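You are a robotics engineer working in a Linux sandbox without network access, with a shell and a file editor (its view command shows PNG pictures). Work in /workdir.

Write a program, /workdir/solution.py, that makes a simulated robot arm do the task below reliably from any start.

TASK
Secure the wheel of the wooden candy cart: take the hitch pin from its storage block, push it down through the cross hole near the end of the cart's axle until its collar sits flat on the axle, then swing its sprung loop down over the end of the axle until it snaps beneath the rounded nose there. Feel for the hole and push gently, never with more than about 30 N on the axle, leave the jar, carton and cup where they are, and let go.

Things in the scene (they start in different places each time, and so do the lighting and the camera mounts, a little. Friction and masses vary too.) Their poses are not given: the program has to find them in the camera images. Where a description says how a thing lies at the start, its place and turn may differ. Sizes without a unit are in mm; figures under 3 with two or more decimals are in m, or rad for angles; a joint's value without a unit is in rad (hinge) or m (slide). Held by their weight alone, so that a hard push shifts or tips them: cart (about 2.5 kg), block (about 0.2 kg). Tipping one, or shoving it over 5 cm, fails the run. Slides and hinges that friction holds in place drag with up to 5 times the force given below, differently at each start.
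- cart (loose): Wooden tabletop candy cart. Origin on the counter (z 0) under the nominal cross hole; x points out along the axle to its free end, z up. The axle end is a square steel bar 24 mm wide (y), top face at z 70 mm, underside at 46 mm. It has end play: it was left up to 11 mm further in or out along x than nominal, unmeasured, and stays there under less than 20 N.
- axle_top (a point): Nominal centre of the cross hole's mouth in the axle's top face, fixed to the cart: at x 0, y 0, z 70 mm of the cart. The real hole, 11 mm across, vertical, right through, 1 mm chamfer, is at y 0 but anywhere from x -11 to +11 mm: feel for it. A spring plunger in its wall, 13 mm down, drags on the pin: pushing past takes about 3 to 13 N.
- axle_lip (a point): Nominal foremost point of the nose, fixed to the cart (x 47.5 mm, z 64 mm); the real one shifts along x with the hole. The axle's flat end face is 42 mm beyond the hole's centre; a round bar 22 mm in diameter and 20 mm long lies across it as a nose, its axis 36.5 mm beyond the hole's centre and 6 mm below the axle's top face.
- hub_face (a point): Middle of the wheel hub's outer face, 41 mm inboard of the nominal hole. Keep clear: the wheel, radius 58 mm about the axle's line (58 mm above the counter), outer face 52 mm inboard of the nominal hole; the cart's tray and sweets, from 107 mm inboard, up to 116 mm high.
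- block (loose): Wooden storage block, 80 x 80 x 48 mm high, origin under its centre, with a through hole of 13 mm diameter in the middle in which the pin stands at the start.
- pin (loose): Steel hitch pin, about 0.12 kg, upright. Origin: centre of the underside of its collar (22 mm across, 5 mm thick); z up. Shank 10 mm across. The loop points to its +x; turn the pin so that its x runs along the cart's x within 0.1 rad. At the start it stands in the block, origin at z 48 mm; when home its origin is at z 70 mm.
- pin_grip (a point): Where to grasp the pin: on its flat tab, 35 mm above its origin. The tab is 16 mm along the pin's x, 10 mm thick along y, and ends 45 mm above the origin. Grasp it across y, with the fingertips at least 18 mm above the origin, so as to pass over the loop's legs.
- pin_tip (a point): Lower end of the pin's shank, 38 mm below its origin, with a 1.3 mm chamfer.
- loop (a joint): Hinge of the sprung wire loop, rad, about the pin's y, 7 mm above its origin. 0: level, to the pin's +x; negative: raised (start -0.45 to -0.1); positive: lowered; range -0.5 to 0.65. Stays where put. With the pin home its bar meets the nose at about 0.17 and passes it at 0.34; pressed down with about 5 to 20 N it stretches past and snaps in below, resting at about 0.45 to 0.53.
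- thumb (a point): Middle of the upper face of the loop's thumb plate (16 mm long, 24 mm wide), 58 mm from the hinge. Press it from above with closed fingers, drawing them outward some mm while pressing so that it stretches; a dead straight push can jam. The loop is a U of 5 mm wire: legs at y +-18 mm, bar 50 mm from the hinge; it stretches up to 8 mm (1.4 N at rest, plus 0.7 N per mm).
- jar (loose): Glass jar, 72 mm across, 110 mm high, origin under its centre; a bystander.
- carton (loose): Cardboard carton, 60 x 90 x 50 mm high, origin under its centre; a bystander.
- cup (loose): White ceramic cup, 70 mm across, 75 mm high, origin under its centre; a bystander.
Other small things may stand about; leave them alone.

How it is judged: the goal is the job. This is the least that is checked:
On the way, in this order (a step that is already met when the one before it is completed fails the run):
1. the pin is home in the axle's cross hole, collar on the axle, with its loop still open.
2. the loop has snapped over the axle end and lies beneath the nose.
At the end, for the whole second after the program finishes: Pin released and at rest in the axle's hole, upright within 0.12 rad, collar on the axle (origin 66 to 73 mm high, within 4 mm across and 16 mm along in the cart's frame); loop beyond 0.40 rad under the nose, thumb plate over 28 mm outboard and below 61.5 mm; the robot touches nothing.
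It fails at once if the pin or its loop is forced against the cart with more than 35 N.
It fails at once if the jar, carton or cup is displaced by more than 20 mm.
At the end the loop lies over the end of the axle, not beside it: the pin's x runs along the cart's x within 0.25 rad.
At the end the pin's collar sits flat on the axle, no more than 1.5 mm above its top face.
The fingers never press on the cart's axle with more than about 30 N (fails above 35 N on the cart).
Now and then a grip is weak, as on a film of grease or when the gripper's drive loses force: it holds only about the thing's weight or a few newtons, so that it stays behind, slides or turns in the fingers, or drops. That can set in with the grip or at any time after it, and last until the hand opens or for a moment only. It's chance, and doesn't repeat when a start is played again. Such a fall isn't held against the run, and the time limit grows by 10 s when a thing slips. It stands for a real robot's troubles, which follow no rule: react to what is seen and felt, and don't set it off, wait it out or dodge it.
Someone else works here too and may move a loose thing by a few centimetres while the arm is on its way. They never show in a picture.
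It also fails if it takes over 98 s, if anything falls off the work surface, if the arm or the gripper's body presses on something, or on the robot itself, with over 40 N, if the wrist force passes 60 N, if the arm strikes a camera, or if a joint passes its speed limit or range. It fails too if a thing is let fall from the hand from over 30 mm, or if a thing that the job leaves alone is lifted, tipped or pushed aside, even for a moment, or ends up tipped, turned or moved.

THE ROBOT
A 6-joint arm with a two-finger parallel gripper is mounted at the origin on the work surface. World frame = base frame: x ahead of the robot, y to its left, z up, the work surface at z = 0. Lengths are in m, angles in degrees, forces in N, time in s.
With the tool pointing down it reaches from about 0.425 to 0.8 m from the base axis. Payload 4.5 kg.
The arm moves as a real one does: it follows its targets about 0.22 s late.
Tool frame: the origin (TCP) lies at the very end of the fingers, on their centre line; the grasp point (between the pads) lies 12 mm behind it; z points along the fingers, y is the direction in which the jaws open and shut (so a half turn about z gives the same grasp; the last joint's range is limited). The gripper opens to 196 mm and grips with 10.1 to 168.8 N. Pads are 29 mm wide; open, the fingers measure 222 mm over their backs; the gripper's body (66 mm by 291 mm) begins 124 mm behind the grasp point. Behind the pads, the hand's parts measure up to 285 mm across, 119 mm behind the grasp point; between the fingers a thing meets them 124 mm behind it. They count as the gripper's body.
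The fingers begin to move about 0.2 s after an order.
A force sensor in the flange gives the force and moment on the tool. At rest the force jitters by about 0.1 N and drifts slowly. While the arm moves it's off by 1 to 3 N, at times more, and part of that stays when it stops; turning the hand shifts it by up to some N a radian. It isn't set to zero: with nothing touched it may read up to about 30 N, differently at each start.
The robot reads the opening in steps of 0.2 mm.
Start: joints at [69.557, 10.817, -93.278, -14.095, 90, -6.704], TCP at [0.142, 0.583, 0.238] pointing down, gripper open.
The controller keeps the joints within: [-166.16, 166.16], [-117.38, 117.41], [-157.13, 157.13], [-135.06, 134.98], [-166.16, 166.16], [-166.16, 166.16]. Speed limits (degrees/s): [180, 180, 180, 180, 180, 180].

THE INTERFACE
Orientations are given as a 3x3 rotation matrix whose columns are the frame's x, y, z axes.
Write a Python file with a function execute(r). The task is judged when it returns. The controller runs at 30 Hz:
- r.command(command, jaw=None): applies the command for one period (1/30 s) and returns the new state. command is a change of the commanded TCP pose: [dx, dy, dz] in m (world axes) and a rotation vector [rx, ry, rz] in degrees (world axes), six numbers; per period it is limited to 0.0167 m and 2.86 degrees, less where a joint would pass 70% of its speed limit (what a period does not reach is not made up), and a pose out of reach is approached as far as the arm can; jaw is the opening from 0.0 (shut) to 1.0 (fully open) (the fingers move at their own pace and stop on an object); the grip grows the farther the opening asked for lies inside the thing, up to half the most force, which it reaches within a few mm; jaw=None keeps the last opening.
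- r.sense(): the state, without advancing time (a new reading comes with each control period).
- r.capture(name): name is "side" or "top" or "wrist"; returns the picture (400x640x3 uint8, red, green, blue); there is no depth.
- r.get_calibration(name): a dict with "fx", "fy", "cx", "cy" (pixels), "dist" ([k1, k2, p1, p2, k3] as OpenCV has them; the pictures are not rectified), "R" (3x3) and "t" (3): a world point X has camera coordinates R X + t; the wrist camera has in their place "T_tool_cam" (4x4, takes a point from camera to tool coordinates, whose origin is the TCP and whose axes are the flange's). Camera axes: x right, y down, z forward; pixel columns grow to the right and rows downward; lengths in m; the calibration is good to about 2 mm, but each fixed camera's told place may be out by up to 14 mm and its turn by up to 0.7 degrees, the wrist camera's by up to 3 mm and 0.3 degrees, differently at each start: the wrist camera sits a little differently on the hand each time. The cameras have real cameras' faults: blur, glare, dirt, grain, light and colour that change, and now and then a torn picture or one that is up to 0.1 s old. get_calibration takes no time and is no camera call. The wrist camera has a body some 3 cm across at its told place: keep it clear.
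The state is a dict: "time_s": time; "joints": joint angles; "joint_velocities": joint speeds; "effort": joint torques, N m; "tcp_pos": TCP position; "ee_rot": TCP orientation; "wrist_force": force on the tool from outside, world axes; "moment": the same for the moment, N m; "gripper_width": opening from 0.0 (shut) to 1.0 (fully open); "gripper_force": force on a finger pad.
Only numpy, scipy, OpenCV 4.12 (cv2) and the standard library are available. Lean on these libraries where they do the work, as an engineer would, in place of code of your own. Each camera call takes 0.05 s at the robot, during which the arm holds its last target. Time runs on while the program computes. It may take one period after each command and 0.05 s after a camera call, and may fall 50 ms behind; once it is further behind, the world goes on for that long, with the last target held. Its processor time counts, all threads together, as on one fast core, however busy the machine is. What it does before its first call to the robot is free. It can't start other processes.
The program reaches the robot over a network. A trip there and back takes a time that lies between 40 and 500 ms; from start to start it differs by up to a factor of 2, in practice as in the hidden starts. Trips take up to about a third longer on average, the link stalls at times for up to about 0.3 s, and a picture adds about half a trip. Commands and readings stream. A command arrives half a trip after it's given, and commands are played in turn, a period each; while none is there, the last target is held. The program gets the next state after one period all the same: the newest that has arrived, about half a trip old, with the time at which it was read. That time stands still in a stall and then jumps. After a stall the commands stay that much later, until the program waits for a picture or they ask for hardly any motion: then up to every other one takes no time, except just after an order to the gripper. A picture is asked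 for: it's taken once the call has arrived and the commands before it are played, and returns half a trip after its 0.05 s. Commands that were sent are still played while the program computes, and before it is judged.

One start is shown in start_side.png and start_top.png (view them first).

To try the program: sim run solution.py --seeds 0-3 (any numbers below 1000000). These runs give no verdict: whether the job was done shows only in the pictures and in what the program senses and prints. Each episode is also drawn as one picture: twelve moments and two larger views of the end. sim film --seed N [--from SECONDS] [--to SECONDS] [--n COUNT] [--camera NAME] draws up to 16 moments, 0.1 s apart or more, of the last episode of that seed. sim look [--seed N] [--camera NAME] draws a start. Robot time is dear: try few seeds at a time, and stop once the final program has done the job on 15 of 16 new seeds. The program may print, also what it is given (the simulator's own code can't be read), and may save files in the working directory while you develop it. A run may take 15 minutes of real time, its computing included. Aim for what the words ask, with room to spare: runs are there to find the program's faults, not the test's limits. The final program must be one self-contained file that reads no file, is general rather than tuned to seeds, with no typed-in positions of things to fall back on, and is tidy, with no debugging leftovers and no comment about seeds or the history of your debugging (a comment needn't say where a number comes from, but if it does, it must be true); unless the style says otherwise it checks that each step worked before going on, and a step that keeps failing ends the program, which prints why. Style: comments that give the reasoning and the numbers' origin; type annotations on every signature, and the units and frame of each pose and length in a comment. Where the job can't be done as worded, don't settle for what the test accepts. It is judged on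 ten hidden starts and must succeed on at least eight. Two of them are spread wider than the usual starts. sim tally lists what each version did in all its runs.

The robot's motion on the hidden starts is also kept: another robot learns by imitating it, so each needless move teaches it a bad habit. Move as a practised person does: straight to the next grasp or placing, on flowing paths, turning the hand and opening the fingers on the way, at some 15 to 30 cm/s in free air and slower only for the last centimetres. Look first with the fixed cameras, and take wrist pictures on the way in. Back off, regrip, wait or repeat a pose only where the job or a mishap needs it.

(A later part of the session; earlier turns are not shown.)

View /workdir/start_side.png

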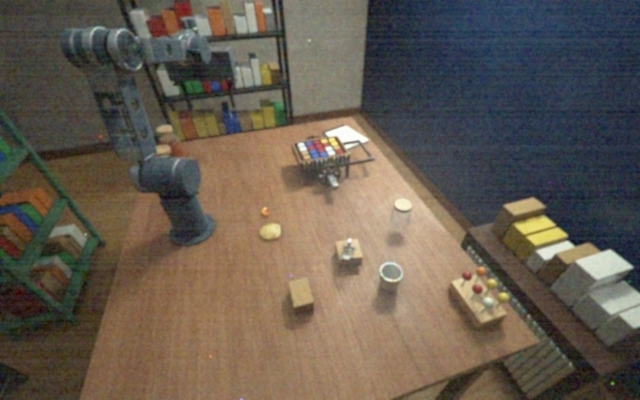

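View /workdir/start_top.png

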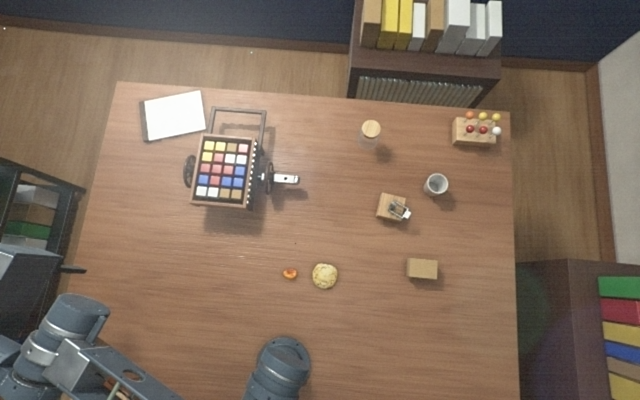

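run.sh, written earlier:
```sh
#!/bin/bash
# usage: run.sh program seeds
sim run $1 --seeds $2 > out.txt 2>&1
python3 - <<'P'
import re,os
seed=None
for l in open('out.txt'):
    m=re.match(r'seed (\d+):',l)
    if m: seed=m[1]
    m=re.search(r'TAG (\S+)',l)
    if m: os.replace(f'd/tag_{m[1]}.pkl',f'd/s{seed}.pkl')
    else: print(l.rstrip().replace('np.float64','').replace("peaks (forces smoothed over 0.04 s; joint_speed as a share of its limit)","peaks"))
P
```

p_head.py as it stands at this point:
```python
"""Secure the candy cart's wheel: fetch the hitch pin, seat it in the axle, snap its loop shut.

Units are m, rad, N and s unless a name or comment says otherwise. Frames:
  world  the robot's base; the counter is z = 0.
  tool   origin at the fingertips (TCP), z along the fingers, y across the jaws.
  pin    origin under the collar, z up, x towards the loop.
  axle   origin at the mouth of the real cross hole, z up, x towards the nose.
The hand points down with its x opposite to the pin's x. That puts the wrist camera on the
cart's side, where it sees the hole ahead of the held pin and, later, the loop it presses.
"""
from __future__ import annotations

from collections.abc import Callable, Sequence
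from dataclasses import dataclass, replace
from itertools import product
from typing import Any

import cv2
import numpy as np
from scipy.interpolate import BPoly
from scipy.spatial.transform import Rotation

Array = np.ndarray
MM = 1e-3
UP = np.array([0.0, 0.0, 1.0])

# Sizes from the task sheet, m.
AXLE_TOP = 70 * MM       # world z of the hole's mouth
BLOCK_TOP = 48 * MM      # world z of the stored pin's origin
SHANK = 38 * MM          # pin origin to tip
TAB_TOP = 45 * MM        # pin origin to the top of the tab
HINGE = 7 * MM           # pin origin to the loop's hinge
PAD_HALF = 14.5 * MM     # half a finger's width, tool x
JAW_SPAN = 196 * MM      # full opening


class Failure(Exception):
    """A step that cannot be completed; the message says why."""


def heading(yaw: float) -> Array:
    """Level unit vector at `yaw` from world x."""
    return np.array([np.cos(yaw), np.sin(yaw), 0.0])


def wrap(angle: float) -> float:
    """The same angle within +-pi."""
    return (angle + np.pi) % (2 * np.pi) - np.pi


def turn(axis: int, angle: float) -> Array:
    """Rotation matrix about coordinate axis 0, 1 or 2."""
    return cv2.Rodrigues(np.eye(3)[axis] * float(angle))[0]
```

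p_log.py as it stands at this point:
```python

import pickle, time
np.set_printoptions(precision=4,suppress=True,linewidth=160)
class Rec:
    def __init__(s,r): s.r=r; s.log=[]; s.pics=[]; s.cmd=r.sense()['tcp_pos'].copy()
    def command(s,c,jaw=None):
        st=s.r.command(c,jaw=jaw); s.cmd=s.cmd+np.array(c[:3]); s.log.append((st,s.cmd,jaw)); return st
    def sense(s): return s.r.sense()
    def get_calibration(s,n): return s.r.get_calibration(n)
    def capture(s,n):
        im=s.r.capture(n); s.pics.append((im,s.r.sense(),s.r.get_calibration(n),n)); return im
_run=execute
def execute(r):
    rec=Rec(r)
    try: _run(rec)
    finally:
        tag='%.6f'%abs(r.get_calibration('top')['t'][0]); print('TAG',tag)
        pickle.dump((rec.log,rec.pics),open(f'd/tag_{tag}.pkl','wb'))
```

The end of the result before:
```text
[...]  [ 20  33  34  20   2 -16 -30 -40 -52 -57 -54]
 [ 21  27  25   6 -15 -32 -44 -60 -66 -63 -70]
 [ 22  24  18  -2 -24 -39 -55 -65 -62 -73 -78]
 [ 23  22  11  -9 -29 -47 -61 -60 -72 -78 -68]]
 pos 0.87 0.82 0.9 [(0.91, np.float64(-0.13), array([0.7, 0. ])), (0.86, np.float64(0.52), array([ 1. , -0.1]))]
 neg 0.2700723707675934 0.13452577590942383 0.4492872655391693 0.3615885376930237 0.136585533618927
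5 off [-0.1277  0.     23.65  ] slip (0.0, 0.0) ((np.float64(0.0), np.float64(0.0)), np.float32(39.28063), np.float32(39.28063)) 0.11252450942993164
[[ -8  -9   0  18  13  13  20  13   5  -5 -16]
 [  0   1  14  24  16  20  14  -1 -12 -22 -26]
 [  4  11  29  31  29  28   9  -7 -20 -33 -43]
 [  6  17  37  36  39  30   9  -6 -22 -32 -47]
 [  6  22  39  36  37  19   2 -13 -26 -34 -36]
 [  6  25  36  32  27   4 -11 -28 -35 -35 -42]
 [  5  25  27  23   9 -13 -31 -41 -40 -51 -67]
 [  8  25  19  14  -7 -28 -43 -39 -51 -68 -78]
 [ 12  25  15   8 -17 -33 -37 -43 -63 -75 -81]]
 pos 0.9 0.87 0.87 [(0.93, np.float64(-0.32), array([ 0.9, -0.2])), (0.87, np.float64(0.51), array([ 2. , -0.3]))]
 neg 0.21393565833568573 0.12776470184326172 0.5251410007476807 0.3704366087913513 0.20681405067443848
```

```bash
cd /workdir; cat > p_arm.py <<'E'


# ---------------------------------------------------------------- the arm
PERIOD = 1 / 30
ACCELERATION = 0.7              # m/s^2
TWIST_RANGE = np.radians(162)   # 4 degrees inside the last joint's limit
ARM_OFFSET = 70 * MM            # of the TCP from the base joint's plane, from the start pose's figures
PIN_IN_TOOL = np.diag([-1.0, 1.0, -1.0])   # axes of an upright pin in a hand that points down


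def bezier(controls: Sequence[Array]) -> Array:
    """100 points along the Bezier curve with these control points."""
    return BPoly(np.array(controls)[:, None], [0, 1])(np.linspace(0, 1, 100))


def hand_for(pin: Pose) -> Array:
    """Tool axes (world) for grasping this pin, as nearly as the last joint's range allows.

    The pin turns freely in its block, so the closing pads make up what is missing.
    """
    base = np.arctan2(pin.pos[1], pin.pos[0]) - np.arcsin(ARM_OFFSET / np.hypot(*pin.pos[:2]))
    twist = np.clip(wrap(base - pin.yaw - np.pi), -TWIST_RANGE, TWIST_RANGE)
    return turn(2, base - twist - np.pi) @ PIN_IN_TOOL


class Arm:
    """The robot, with its commanded TCP pose (world frame) and its newest readings."""

    def __init__(self, robot: Any) -> None:
        self.robot = robot
        self.state = robot.sense()
        self.pos, self.rot = self.tcp, self.axes   # commanded
        self.speed = 0.0                           # commanded, m/s
        self.lens = robot.get_calibration("wrist")
        self.mount = np.array(self.lens["T_tool_cam"])
        self.mount_checked = False
        self.forces = deque([self.state["wrist_force"]] * 4, maxlen=4)
        self.zero = self.forces[0]
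        self.fresh = True                          # False while the link stalls

    @property
    def tcp(self) -> Array:
        """Measured TCP position, world."""
        return np.array(self.state["tcp_pos"])

    @property
    def axes(self) -> Array:
        """Measured tool axes, world."""
        return np.array(self.state["ee_rot"])

    @property
    def force(self) -> Array:
        """Force on the hand since the last `settle`, world axes."""
        return self.forces[-1] - self.zero

    @property
    def opening(self) -> float:
        """Measured gap between the pads, m."""
        return self.state["gripper_width"] * JAW_SPAN

    def step(self, pos: Array, rot: Array | None = None, opening: float | None = None) -> None:
        """Command this TCP pose, and jaw opening in m, for one period."""
        rot = self.rot if rot is None else rot
        spin = Rotation.from_matrix(rot @ self.rot.T).as_rotvec(degrees=True)
        before = self.state["time_s"]
        self.state = self.robot.command([*(pos - self.pos), *spin], jaw=None if opening is None else opening / JAW_SPAN)
        self.pos, self.rot = pos, rot
        self.fresh = self.state["time_s"] > before
        if self.fresh:
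            self.forces.append(self.state["wrist_force"])

    def wait(self, until: Callable[[], bool], seconds: float, opening: float | None = None) -> None:
        """Hold the pose until a condition is met, at most for `seconds`."""
        self.speed = 0.0
        for _ in range(round(seconds / PERIOD)):
            self.step(self.pos, opening=opening)
            if until():
                break

    def settle(self) -> None:
        """Let the lagging arm arrive, in free air, and take the force it reads there as zero."""
        self.wait(lambda: np.abs(self.state["joint_velocities"]).max() < 1.0
                  and np.linalg.norm(self.tcp - self.pos) < 2 * MM, 1.2)
        self.zero = np.mean(self.forces, axis=0)

    def glide(self, points: Sequence[Array], rot: Array | None = None, speed: float = 0.25, end_speed: float = 0.0,
              opening: float | None = None, stop: Callable[[], bool] = lambda: False) -> bool:
        """Follow the Bezier curve from here via `points` (world), turning to `rot`; False if stopped."""
        path = bezier([self.pos, *points])
        along = np.append(0, np.cumsum(np.linalg.norm(np.diff(path, axis=0), axis=1)))
        length, first = along[-1] + 1e-9, self.rot
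        spin = Rotation.from_matrix((first if rot is None else rot) @ first.T).as_rotvec()
        speed = min(speed, 0.8 * length / (np.linalg.norm(spin) + 1e-9))   # the turn peaks at 1.2 of 1.5 rad/s allowed
        done = 0.0
        while done < length:
            if stop():
                self.speed = 0.0
                return False
            braking = np.sqrt(end_speed ** 2 + 2 * ACCELERATION * (length - done))
            self.speed = min(self.speed + ACCELERATION * PERIOD, speed, braking)
            done = min(done + self.speed * PERIOD, length)
            share = (done / length) ** 2 * (3 - 2 * done / length)
            self.step(np.array([np.interp(done, along, c) for c in path.T]),
                      Rotation.from_rotvec(spin * share).as_matrix() @ first, opening)
        self.speed = end_speed
        return True

    def sink(self, speed: float, limit: float) -> float:
        """How far (m) to go down this period: at `speed`, but easing off towards `limit` N.

        The arm gives about 1 mm per 10 N and answers 0.3 s late, so the force's rise counts
        ahead of time. Without a fresh reading the hand stays where it is.
        """
        expected = self.force[2] + 1.5 * max(self.forces[-1][2] - self.forces[0][2], 0.0)
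        return float(np.clip((limit - expected) * MM, -0.015, speed)) * PERIOD * self.fresh

    def give_way(self) -> Array:
        """A sideways step (world, m) along the sideways force, ignoring 0.7 N of sensor noise."""
        side = self.force * [1, 1, 0]
        size = np.linalg.norm(side) + 1e-9
        return side / size * max(size - 0.7, 0.0) * 0.6 * MM * PERIOD * self.fresh

    def look(self) -> Picture:
        """A wrist picture. The first one that shows the fingertips well corrects the camera's mount."""
        image = self.robot.capture("wrist")
        self.state = self.robot.sense()
        picture = Picture(image, self.lens, self.axes @ self.mount[:3, :3], self.tcp + self.axes @ self.mount[:3, 3],
                          place(finger_shape(self.opening) + BODY, self.tcp, self.axes))
        if not self.mount_checked and self.opening > 25 * MM:
            error, score = mount_error(picture, self.tcp, self.axes, self.opening)
            LOG('mount', error*1e3, score)
            if score > 0.5:
                self.mount[:3, 3] += error
                self.mount_checked = True
                picture.eye = picture.eye + self.axes @ error
        return picture

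    def survey(self, camera: str) -> Picture:
        """A picture from a fixed camera."""
        lens = self.robot.get_calibration(camera)
        return Picture(self.robot.capture(camera), lens, lens["R"].T, -lens["R"].T @ lens["t"], [])
E
cat > p_task.py <<'E'


# ---------------------------------------------------------------- the job
GRIP_HEIGHT = 23 * MM    # fingertips over the pin's origin: pads centred on the tab's grasp point
APPROACH_GAP = 60 * MM   # wide enough to see the whole loop, narrow enough to pass a close jar
RELEASE_GAP = 30 * MM
EMPTY_GAP = 6 * MM       # the tab is 10 mm thick; closed further than this, the fingers hold nothing
INNER_REACH = 0.43       # m from the base axis; the first, long path bends round it
# The pin enters about this much further out along the axle than the pictures say (half of it is
# the hole's play, taken up by the plunger); measured in trial insertions.
AIM_BIAS = 0.6 * MM
PIN_SEEN, HOLE_SEEN = 0.42, 0.5   # match scores between those of true and false finds in trial pictures
LATCHED = 0.44           # rad; the loop rests at 0.45 to 0.53 under the nose
# Path of the fingers' inboard edge while pressing, as (world z, distance from the hole), lowest
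# first. It starts outboard of the loop's bar, draws 4 mm outward while the bar rides over the
# nose (0.17 to 0.34 rad), and ends on the thumb plate at 0.52 rad, 5 mm or more clear of the nose.
PRESS_PATH = np.array([(47, 55), (57, 57), (70, 53)]) * MM


def locate(arm: Arm) -> tuple[Pose, list[Pose]]:
    """The cart and the likely places of the pin, best first, from the fixed cameras."""
    carts: list[Pose] = []
    pins: list[Pose] = []
    for camera in ("top", "side", "top"):   # more views only if glare or dirt spoils the first
        view = arm.survey(camera)
        carts.append(find_cart(view))
        cart = max(carts, key=lambda pose: pose.score)
        pins += find_blocks(view, cart)
        LOG(camera, cart, [round(p.score,2) for p in pins])
        if cart.score > 0.5 and max(pin.score for pin in pins) > 1.0:
            break
    if cart.score < 0.35:
        raise Failure("the fixed cameras do not show the cart")

    # Finds within 5 cm of each other are one thing seen in several views, and their scores add up.
    places: list[Pose] = []
    for pin in pins:
        same = next((p for p in places if np.linalg.norm(p.pos - pin.pos) < 0.05), None)
        if same is None:
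            places.append(pin)
        else:
            same.score += pin.score
    return cart, sorted(places, key=lambda pose: -pose.score)[:3]


def sight_pin(arm: Arm, guess: Pose) -> Pose | None:
    """Hover over the guess and find the stored pin with the wrist camera."""
    hover = guess.pos + 0.085 * UP   # fingertips 40 mm over the tab and 23 mm over the jar's height
    way = [hover]
    if np.linalg.norm((hover - arm.pos)[:2]) > 0.1:
        # Stay high over the cart and the bystanders, and outside the inner edge of the reach.
        via = (arm.pos + hover) / 2 * [1, 1, 0] + 0.22 * UP
        way = [via, hover + 0.05 * UP, hover]
        nearest = min(INNER_REACH, np.hypot(*hover[:2]), np.hypot(*arm.pos[:2])) - 5 * MM
        while np.hypot(*bezier([arm.pos, *way]).T[:2]).min() < nearest and np.hypot(*via[:2]) < 0.8:
            via[:2] *= 1.03
    arm.glide(way, hand_for(guess), speed=0.3, opening=APPROACH_GAP)
    arm.settle()
    for swing in (0.4, np.pi):   # 55 mm allows for the fixed camera's error and a moved block
        pin = find_pin(arm.look(), guess, 0.055, swing)
        LOG('pin', pin)
        if pin.score > PIN_SEEN + 0.1 * (swing < 1):
            return pin
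    return None


def grasp(arm: Arm, pin: Pose) -> Grip | None:
    """Go down over the tab and close on it; None, with the hand raised, if that did not work."""
    goal = pin.pos + GRIP_HEIGHT * UP
    if arm.glide([goal + 0.05 * UP, goal + 0.04 * UP, goal], hand_for(pin), speed=0.1, stop=lambda: arm.force[2] > 8):
        arm.settle()
        # This last look tells where the tab will sit between the pads, and that nobody moved it.
        seen = find_pin(arm.look(), pin, 0.012, 0.1)
        origin = arm.axes.T @ (seen.pos - arm.tcp)
        LOG('pin2', seen, origin*1e3)
        if seen.score > PIN_SEEN and np.abs(origin[:2]).max() < 5 * MM:
            arm.wait(lambda: arm.opening < EMPTY_GAP or (arm.opening < 12 * MM and arm.state["gripper_force"] > 60),
                     1.0, opening=0.0)
            if EMPTY_GAP < arm.opening < 12 * MM:
                return Grip(origin * [1, 0, 1], PIN_IN_TOOL)   # the pads centre it across the jaws
            arm.wait(lambda: arm.opening > RELEASE_GAP, 1.0, opening=APPROACH_GAP)
    arm.glide([arm.pos * [1, 1, 0] + (BLOCK_TOP + 0.085) * UP], speed=0.15)
    return None


def viewpoint(hole: Pose) -> Array:
    """TCP position (world) from which the camera looks straight down the hole, past the held pin.

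    The pin's tip hangs 50 mm over the axle there, higher than any bystander.
    """
    return hole.pos + 0.07 * heading(hole.yaw) + 0.112 * UP


def fetch(arm: Arm, places: list[Pose], cart: Pose) -> Grip:
    """Take the pin out of its block and carry it to the viewpoint by the axle."""
    for _ in range(6):
        pin = sight_pin(arm, places[0])
        if pin is None:
            places = places[1:]
            if not places:
                raise Failure("no pin stands in the block; if it fell over, it cannot be picked up")
            continue
        places = [pin]
        grip = grasp(arm, pin)
        if grip is None:
            continue

        def lost() -> bool:
            return arm.opening < EMPTY_GAP

        # Straight up until the shank is out, then an arc that keeps the tip above the jar.
        goal = viewpoint(cart)
        if (arm.glide([arm.pos + (SHANK + 0.01) * UP], speed=0.15, end_speed=0.15, stop=lost)
                and arm.glide([arm.pos + 0.11 * UP, goal + 0.02 * UP, goal], hand_for(cart), stop=lost)):
            return grip
        print("The pin slipped out of the fingers; looking for it in the block.")
    raise Failure("could not take the pin out of its block")


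def push(arm: Arm, floor: float, speed: Callable[[], float], limit: Callable[[], float]) -> bool:
    """Push down, giving way sideways, until the TCP is at `floor` (world z) or stalls (True)."""
    heights: deque[float] = deque(maxlen=7)
    for _ in range(round(15 / PERIOD)):
        if arm.tcp[2] <= floor:
            return False
        arm.step(arm.pos + arm.give_way() - arm.sink(speed(), limit()) * UP)
        if arm.force[2] < limit() - 2.5:
            heights.clear()
        elif arm.fresh:
            heights.append(arm.tcp[2])
        if len(heights) == heights.maxlen and heights[0] - heights[-1] < 0.15 * MM:
            break
    return True


def feel_for_hole(arm: Arm, floor: float) -> bool:
    """Slide the tip round a spiral under 5 N until it sinks to `floor` (TCP, world z).

    The two chamfers catch the tip within 2.8 mm, so turns 3 mm apart cannot step over the hole.
    """
    pitch, angle, last = 3 * MM / (2 * np.pi), 0.0, np.zeros(3)
    rest = arm.tcp[2]
    while pitch * angle < 6.5 * MM:
        if arm.tcp[2] < rest - 0.7 * MM:   # on the chamfer: let it lead
            if not push(arm, floor, lambda: 0.006, lambda: 10.0):
                return True
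            rest = arm.tcp[2]
        angle += 0.008 * PERIOD * arm.fresh / (pitch * np.hypot(angle, 1))   # 8 mm/s along the spiral
        offset = pitch * angle * heading(angle)
        arm.step(arm.pos + offset - last + 0.5 * arm.give_way() - arm.sink(0.004, 5.0) * UP)
        last = offset
    return False


def seat(arm: Arm, home: float) -> float:
    """Push the entered pin down until it stops; returns the TCP's height (m) over `home` (world z)."""
    drag = 0.0

    def limit() -> float:
        # Well above the plunger's drag as felt so far, and well under the 30 N allowed.
        nonlocal drag
        if arm.tcp[2] - home > 3 * MM:
            drag = max(drag, arm.force[2])
        return float(np.clip(drag + 9, 14, 21))

    # In a weak grip the fingers slide on until they rest on the hinge rod, 13 mm lower, and push that.
    push(arm, home - 17 * MM, lambda: float(np.clip(2.5 * (arm.tcp[2] - home), 0.004, 0.008)), limit)
    LOG('seat', (arm.tcp[2]-home)*1e3, arm.force, drag)
    return arm.tcp[2] - home


def insert(arm: Arm, grip: Grip, cart: Pose) -> tuple[Pose, bool]:
    """From the viewpoint, put the pin into the axle; returns the hole and whether the pin is surely home."""
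    hole = cart
    for attempt in range(4):
        if attempt:
            arm.glide([arm.pos * [1, 1, 0] + (AXLE_TOP + 0.105) * UP, viewpoint(hole)], hand_for(hole), speed=0.12)
        arm.settle()
        picture = arm.look()
        if arm.opening < EMPTY_GAP:
            return hole, False   # it may have stayed in the hole, which the next look will tell
        seen = find_hole(picture, hole, 0.055, 0.21)
        LOG('hole', seen)
        if seen.score < HOLE_SEEN:
            continue
        hole = seen
        slide, pitch = find_slip(picture, arm.tcp, arm.axes, grip)
        LOG('slip', slide, pitch, DBG[-1][:3])
        held, doubt = grip.slipped(slide, pitch), 0.0
        if slide or pitch:
            print(f"The pin has slid {slide / MM:.0f} mm and turned {pitch:.2f} rad in the fingers; allowing for it.")
            doubt = 6 * MM   # the slide shows only roughly
        rot = hand_for(hole) @ PIN_IN_TOOL @ held.rot.T
        home = hole.pos + AIM_BIAS * heading(hole.yaw) - rot @ held.origin   # TCP with the pin seated
        mouth = home + SHANK * UP                                            # TCP with the tip at the top face
        above = mouth + (6 * MM + doubt) * UP                                # clears the nose, which stands 5 mm proud
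        arm.glide([above + 0.03 * UP, above + 0.015 * UP, above], rot, speed=0.15)
        arm.settle()

        entered = mouth[2] - 3.5 * MM - doubt   # both chamfers passed
        blocked = push(arm, entered, lambda: 0.007, lambda: 10.0)
        LOG('mouth', blocked, arm.force, (arm.tcp-mouth)*1e3)
        # A tip beside the axle would sink just as freely, so check that the cart is still there.
        there = find_hole(arm.look(), hole, 0.003, 0.0)
        LOG('there', there.score, (there.pos-hole.pos)*1e3)
        if there.score < HOLE_SEEN - 0.1 or abs((there.pos - hole.pos) @ heading(hole.yaw + np.pi / 2)) > 4 * MM:
            print("The axle is no longer under the pin; looking again.")
            continue
        if blocked and not feel_for_hole(arm, entered):
            print("The tip did not find the hole; looking again.")
            continue
        short = seat(arm, home[2])
        # With the tip still on the top face it stops at least 25 mm short, and must not be let go.
        if short < 20 * MM:
            LOG('err', turn(2,hole.yaw).T@(arm.tcp-home)*1e3)
            return replace(hole, pos=hole.pos + (arm.tcp - home) * [1, 1, 0]), short < 0.6 * MM and not doubt
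    raise Failure("could not get the pin into the axle's hole")


def over_thumb(pin: Pose, z: float) -> Array:
    """TCP position (world) on the pressing path at height `z`."""
    reach = np.interp(z, *PRESS_PATH.T) + PAD_HALF
    return pin.pos * [1, 1, 0] + reach * heading(pin.yaw) + z * UP


def sight_fitted_pin(arm: Arm, guess: Pose) -> Pose:
    """Find the pin in the axle, and its loop's angle, from over the thumb plate."""
    arm.settle()
    for _ in range(3):
        pin = find_fitted_pin(arm.look(), guess)
        LOG('fitted', pin, (pin.pos-guess.pos)*1e3)
        if pin.score > PIN_SEEN:
            return pin
    raise Failure("the pin is not standing in the axle; if it fell, it cannot be picked up")


def let_go(arm: Arm, hole: Pose) -> Pose:
    """Release the pin, and move over its thumb plate while shutting the fingers."""
    hover = over_thumb(hole, AXLE_TOP + 46 * MM)   # 8 mm over a fully raised plate
    if arm.opening > EMPTY_GAP:
        arm.step(arm.tcp, opening=RELEASE_GAP)     # takes the load off the axle
        arm.wait(lambda: arm.opening > 14 * MM, 1.0)
        clear = hole.pos + 0.03 * heading(hole.yaw) + 0.052 * UP   # past the tab, over the loop
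        arm.glide([arm.pos * [1, 1, 0] + (clear[2] - 4 * MM) * UP, clear], hand_for(hole), speed=0.15, end_speed=0.12)
    arm.glide([hover + 6 * MM * UP, hover], hand_for(hole), speed=0.15, opening=0.0)
    return sight_fitted_pin(arm, hole)


def tamp(arm: Arm, pin: Pose) -> Pose:
    """Press on top of the tab with shut fingers: the height at which they stop proves the seat."""
    home = AXLE_TOP + TAB_TOP
    start = pin.pos * [1, 1, 0] + (home + 30 * MM) * UP   # a pin caught on the plunger stands 25 mm proud
    arm.glide([arm.pos * [1, 1, 0] + (start[2] + 0.02) * UP, start + 0.01 * UP, start], speed=0.15)
    arm.settle()
    push(arm, home - 3 * MM, lambda: float(np.clip(2.5 * (arm.tcp[2] - home), 0.004, 0.008)), lambda: 20.0)
    proud = arm.tcp[2] - home
    LOG('tamp', proud*1e3, arm.force)
    hover = over_thumb(pin, AXLE_TOP + 46 * MM)
    arm.glide([arm.pos + 0.02 * UP, hover + 0.02 * UP + max(proud, 0.0) * UP, hover + max(proud, 0.0) * UP], speed=0.15)
    if abs(proud) > 1.5 * MM:
        raise Failure(f"the pin's top stops {proud / MM:.1f} mm from its home height")
    return sight_fitted_pin(arm, pin)


def latch(arm: Arm, pin: Pose) -> None:
    """Press the loop down over the nose, lift off, and check by eye that it stayed there."""
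    for attempt in range(3):
        # Nothing resists until the bar meets the nose, with the plate at z = 70 mm.
        z = 77 * MM
        arm.glide([over_thumb(pin, z + 0.015), over_thumb(pin, z)], hand_for(pin), speed=0.08, end_speed=0.015,
                  stop=lambda: arm.force[2] > 12)
        z, end = arm.pos[2], PRESS_PATH[0, 0] - attempt * 1.5 * MM
        for _ in range(round(5 / PERIOD)):
            z = max(z - arm.sink(0.015, 23.0), end)
            arm.step(over_thumb(pin, z))
            if arm.tcp[2] < end + 1.5 * MM:
                break
        LOG('press', arm.tcp[2], arm.force)
        arm.glide([arm.pos * [1, 1, 0] + 0.105 * UP], speed=0.15)
        pin = sight_fitted_pin(arm, pin)
        if pin.loop > LATCHED:
            return
        print(f"The loop stands at {pin.loop:.2f} rad; pressing again.")
    raise Failure("the loop does not stay under the nose")


def execute(r: Any) -> None:
    """Do the job, or stop and print why it cannot be done."""
    arm = Arm(r)
    try:
        cart, places = locate(arm)
        grip = fetch(arm, places, cart)
        hole, home = insert(arm, grip, cart)
        pin = let_go(arm, hole)
        if not home:
            pin = tamp(arm, pin)
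        latch(arm, pin)
        print("Done: the pin is home and its loop is latched.")
    except Failure as failure:
        print(f"Stopped: {failure}.")
E
sed -i 's/^from collections.abc/from collections import deque\nfrom collections.abc/' p_head.py
cat >> p_log.py <<'E'
def LOG(*a):
    def f(x):
        if isinstance(x,Pose): return f'[{x.pos[0]*1e3:.1f} {x.pos[1]*1e3:.1f} yaw {np.degrees(x.yaw):.1f} loop {x.loop:.2f} sc {x.score:.2f}]'
        if isinstance(x,(np.ndarray,)): return str(x.round(1))
        if isinstance(x,(float,np.floating)): return f'{x:.3f}'
        if isinstance(x,tuple): return '('+' '.join(map(f,x))+')'
        return str(x)
    print(f'{REC[0].sense()["time_s"]:.1f}',*map(f,a))
REC=[]
E
sed -i 's/    rec=Rec(r)/    rec=Rec(r); REC[:]=[rec]/' p_log.py
cat > mk.sh <<'E'
cat p_head.py p_vis.py p_arm.py p_task.py p_log.py > dev.py; cat p_head.py p_vis.py p_arm.py > vis.py
E
sh mk.sh; ./run.sh dev.py 6-11
```

```text
seed 6: ran (24.29 s, 0.23 s of it while the program computed)
  peaks: {'wrist_N': 24.22, 'joint_speed': 0.28}
  printed:
    0.2 top [523.1 152.0 yaw -75.0 loop 0.00 sc 0.72] [1.33, 0.67, 0.52]
    4.3 mount [ 0.8 -0.5  0. ] 0.932
    4.3 pin [564.8 -187.4 yaw -83.1 loop -0.29 sc 0.91]
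    5.7 pin2 [565.1 -187.4 yaw -82.9 loop -0.33 sc 0.90] [-0.1  0.1 23.6]
    8.9 hole [518.4 163.1 yaw -77.3 loop 0.00 sc 0.88]
    9.0 slip 0.000 0.000 ((0.000 -0.060) 46.638 45.778)
    12.1 mouth False [-0.5  0.2  0.1] [ 0.   0.1 -3.6]
    12.3 there 0.584 [ 0.9 -1.4  0. ]
    17.0 seat -0.623 [-12.8  -0.9  21.7] 3.327
    17.0 err [ 0.7  1.1 -0.6]
    18.8 fitted [518.6 162.7 yaw -77.2 loop -0.25 sc 0.89] [-1.   0.1  0. ]
    21.6 press 0.048 [ 0.  -0.4  1.2]
    22.9 fitted [518.6 162.7 yaw -77.2 loop 0.50 sc 0.83] [-0. -0.  0.]
    Done: the pin is home and its loop is latched.
seed 7: ran (22.82 s, 0.15 s of it while the program computed)
  peaks: {'wrist_N': 24.28, 'joint_speed': 0.25}
  printed:
    0.2 top [445.6 48.1 yaw -80.0 loop 0.00 sc 0.76] [1.2, 0.71, 0.67]
    4.1 mount [0.6 1.1 0. ] 0.615
    4.1 pin [486.8 -185.1 yaw -95.1 loop -0.39 sc 0.90]
    5.4 pin2 [486.5 -185.1 yaw -95.0 loop -0.33 sc 0.89] [-0.1 -0.5 23.6]
    8.0 hole [434.4 42.3 yaw -82.5 loop 0.00 sc 0.90]
    8.0 slip 0.000 0.000 ((0.000 0.000) 67.014 67.014)
    11.0 mouth False [0.2 0.3 0.4] [ 0.   0.1 -3.6]
    11.1 there 0.661 [0.7 1.5 0. ]
    15.8 seat -0.684 [-12.3   2.5  22.7] 4.564
    15.8 err [ 0.7  0.8 -0.7]
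    17.5 fitted [434.3 43.2 yaw -83.0 loop -0.20 sc 0.91] [-1.1  1.5  0. ]
    20.3 press 0.048 [0.1 0.4 1.6]
    21.5 fitted [434.6 41.6 yaw -83.1 loop 0.50 sc 0.91] [ 0.3 -1.6  0. ]
    Done: the pin is home and its loop is latched.
seed 8: ran (29.31 s, 0.31 s of it while the program computed)
  peaks: {'wrist_N': 25.24, 'joint_speed': 0.24}; upsets: ['cart was moved 16 mm at 9.6 s']
  printed:
    0.3 top [436.6 34.2 yaw -65.0 loop 0.00 sc 0.76] [1.25, 0.72, 0.65]
    4.6 mount [0.9 1.2 0. ] 0.929
    4.6 pin [589.4 -243.8 yaw -106.2 loop -0.26 sc 0.92]
    6.0 pin2 [588.9 -243.5 yaw -105.9 loop -0.28 sc 0.90] [-0.  -0.7 23.6]
    9.1 hole [445.5 42.4 yaw -62.4 loop 0.00 sc 0.92]
    9.2 slip 0.000 0.000 ((0.000 0.000) 54.007 54.007)
    12.2 mouth True [-7.  -0.6 15. ] [ 1.   0.  -1.5]
    12.4 there 0.265 [-5.8  3.2  0. ]
    The axle is no longer under the pin; looking again.
    14.0 hole [454.8 55.1 yaw -62.5 loop 0.00 sc 0.92]
    14.1 slip 0.000 0.000 ((0.000 0.000) 51.460 51.460)
    17.2 mouth False [0.  0.8 0.9] [ 0.1  0.2 -3.6]
    17.4 there 0.717 [-1.1  1.9  0. ]
    22.1 seat -0.783 [-13.2   0.3  22.8] 4.057
    22.1 err [-0.1  0.4 -0.8]
    23.8 fitted [454.5 55.5 yaw -62.9 loop -0.27 sc 0.93] [-0.6  0.2  0. ]
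    26.7 press 0.048 [-0.   0.5  1.2]
    28.0 fitted [454.4 55.3 yaw -62.2 loop 0.51 sc 0.93] [-0.1 -0.3  0. ]
    Done: the pin is home and its loop is latched.
seed 9: ran (31.75 s, 0.48 s of it while the program computed)
  peaks: {'wrist_N': 21.37, 'joint_speed': 0.22}; upsets: ['cart was moved 22 mm at 9.9 s']
  printed:
    0.3 top [632.5 62.5 yaw -60.0 loop 0.00 sc 0.65] [1.27, 0.75, 0.67]
    4.8 mount [-0.3 -1.1 -0. ] 0.874
    4.8 pin [643.2 -278.1 yaw -102.9 loop -0.07 sc 0.86]
    6.3 pin2 [643.1 -278.1 yaw -102.6 loop -0.05 sc 0.88] [-0.2 -0.3 23.6]
    9.4 hole [613.1 43.2 yaw -62.1 loop 0.00 sc 0.85]
    9.6 slip 0.000 0.000 ((0.000 0.000) 59.746 59.746)
    12.6 mouth False [ 0.1 -0.1  0.2] [ 0.1  0.1 -3.6]
    12.8 there 0.283 [-6.3  2.6  0. ]
    The axle is no longer under the pin; looking again.
    14.4 hole [594.2 31.9 yaw -61.7 loop 0.00 sc 0.84]
    14.5 slip 0.000 0.000 ((0.000 0.000) 55.946 55.946)
    17.5 mouth False [0.5 0.1 0.4] [ 0.1  0.2 -3.5]
    17.7 there 0.554 [1.1 0.6 0. ]
    24.5 seat -8.769 [-11.2   0.2  18.8] 4.563
    24.5 err [ 0.1  1.1 -8.8]
    26.3 fitted [595.0 31.8 yaw -61.8 loop -0.08 sc 0.88] [-0.3 -0.5  0. ]
    29.1 press 0.048 [0.3 0.1 1.5]
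    30.4 fitted [595.0 31.5 yaw -62.0 loop 0.50 sc 0.84] [-0.  -0.3  0. ]
    Done: the pin is home and its loop is latched.
seed 10: ran (23.24 s, 0.32 s of it while the program computed)
  peaks: {'wrist_N': 22.05, 'joint_speed': 0.31}
  printed:
    0.3 top [537.9 -34.2 yaw -85.0 loop 0.00 sc 0.72] [1.31, 0.64, 0.72]
    4.2 mount [1.5 2.4 0. ] 0.896
    4.2 pin [450.7 -168.7 yaw -68.4 loop -0.04 sc 0.93]
    5.6 pin2 [450.7 -168.4 yaw -68.7 loop -0.01 sc 0.93] [ 0.2 -0.  23.6]
    8.2 hole [536.6 -29.3 yaw -85.8 loop 0.00 sc 0.91]
    8.3 slip 0.000 0.000 ((0.000 -0.030) 43.705 43.705)
    11.3 mouth False [-0.1 -0.   0.4] [ 0.1  0.2 -3.7]
    11.5 there 0.657 [0.3 1.4 0. ]
    16.2 seat -0.490 [-11.3   3.3  20.2] 3.706
    16.2 err [ 0.7  0.8 -0.5]
    17.9 fitted [536.8 -30.2 yaw -85.9 loop -0.10 sc 0.95] [-0.6 -0.3  0. ]
    20.6 press 0.048 [-0.1 -0.3  1.3]
    21.9 fitted [536.9 -30.6 yaw -85.9 loop 0.53 sc 0.91] [ 0.  -0.4  0. ]
    Done: the pin is home and its loop is latched.
seed 11: ran (24.3 s, 0.44 s of it while the program computed)
  peaks: {'wrist_N': 26.05, 'joint_speed': 0.22}
  printed:
    0.3 top [420.0 -25.0 yaw -90.0 loop 0.00 sc 0.54] [0.73, 0.56, 0.51]
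    0.7 side [440.0 5.0 yaw -90.0 loop 0.00 sc 0.65] [0.73, 0.56, 0.51, 1.1, 0.89, 0.91]
    4.9 mount [ 2.4 -0.8  0. ] 0.906
    4.9 pin [550.1 -267.7 yaw -115.4 loop -0.20 sc 0.87]
    6.4 pin2 [549.6 -267.1 yaw -115.4 loop -0.15 sc 0.82] [ 0.2 -0.8 23.7]
    9.3 hole [433.7 -21.7 yaw -90.5 loop 0.00 sc 0.91]
    9.4 slip 0.000 0.000 ((0.000 0.000) 56.474 56.474)
    12.2 mouth False [-0.2 -0.6  0.7] [ 0.1  0.1 -3.7]
    12.4 there 0.624 [-0.1  0.   0. ]
    17.2 seat -0.882 [-12.8   2.3  24.4] 5.572
    17.2 err [ 0.6  0.4 -0.9]
    18.9 fitted [433.5 -22.3 yaw -90.7 loop -0.21 sc 0.93] [-0.6 -0.1  0. ]
    21.7 press 0.048 [-0.5  0.1  1. ]
    23.0 fitted [433.5 -22.8 yaw -90.4 loop 0.52 sc 0.92] [-0.  -0.4  0. ]
    Done: the pin is home and its loop is latched.
seed 6 drawn, picture: /workdir/pics/film_38_6.png
seed 7 drawn, picture: /workdir/pics/film_38_7.png
seed 8 drawn, picture: /workdir/pics/film_38_8.png
seed 9 drawn, picture: /workdir/pics/film_38_9.png
seed 10 drawn, picture: /workdir/pics/film_38_10.png
seed 11 drawn, picture: /workdir/pics/film_38_11.png
6 run
```

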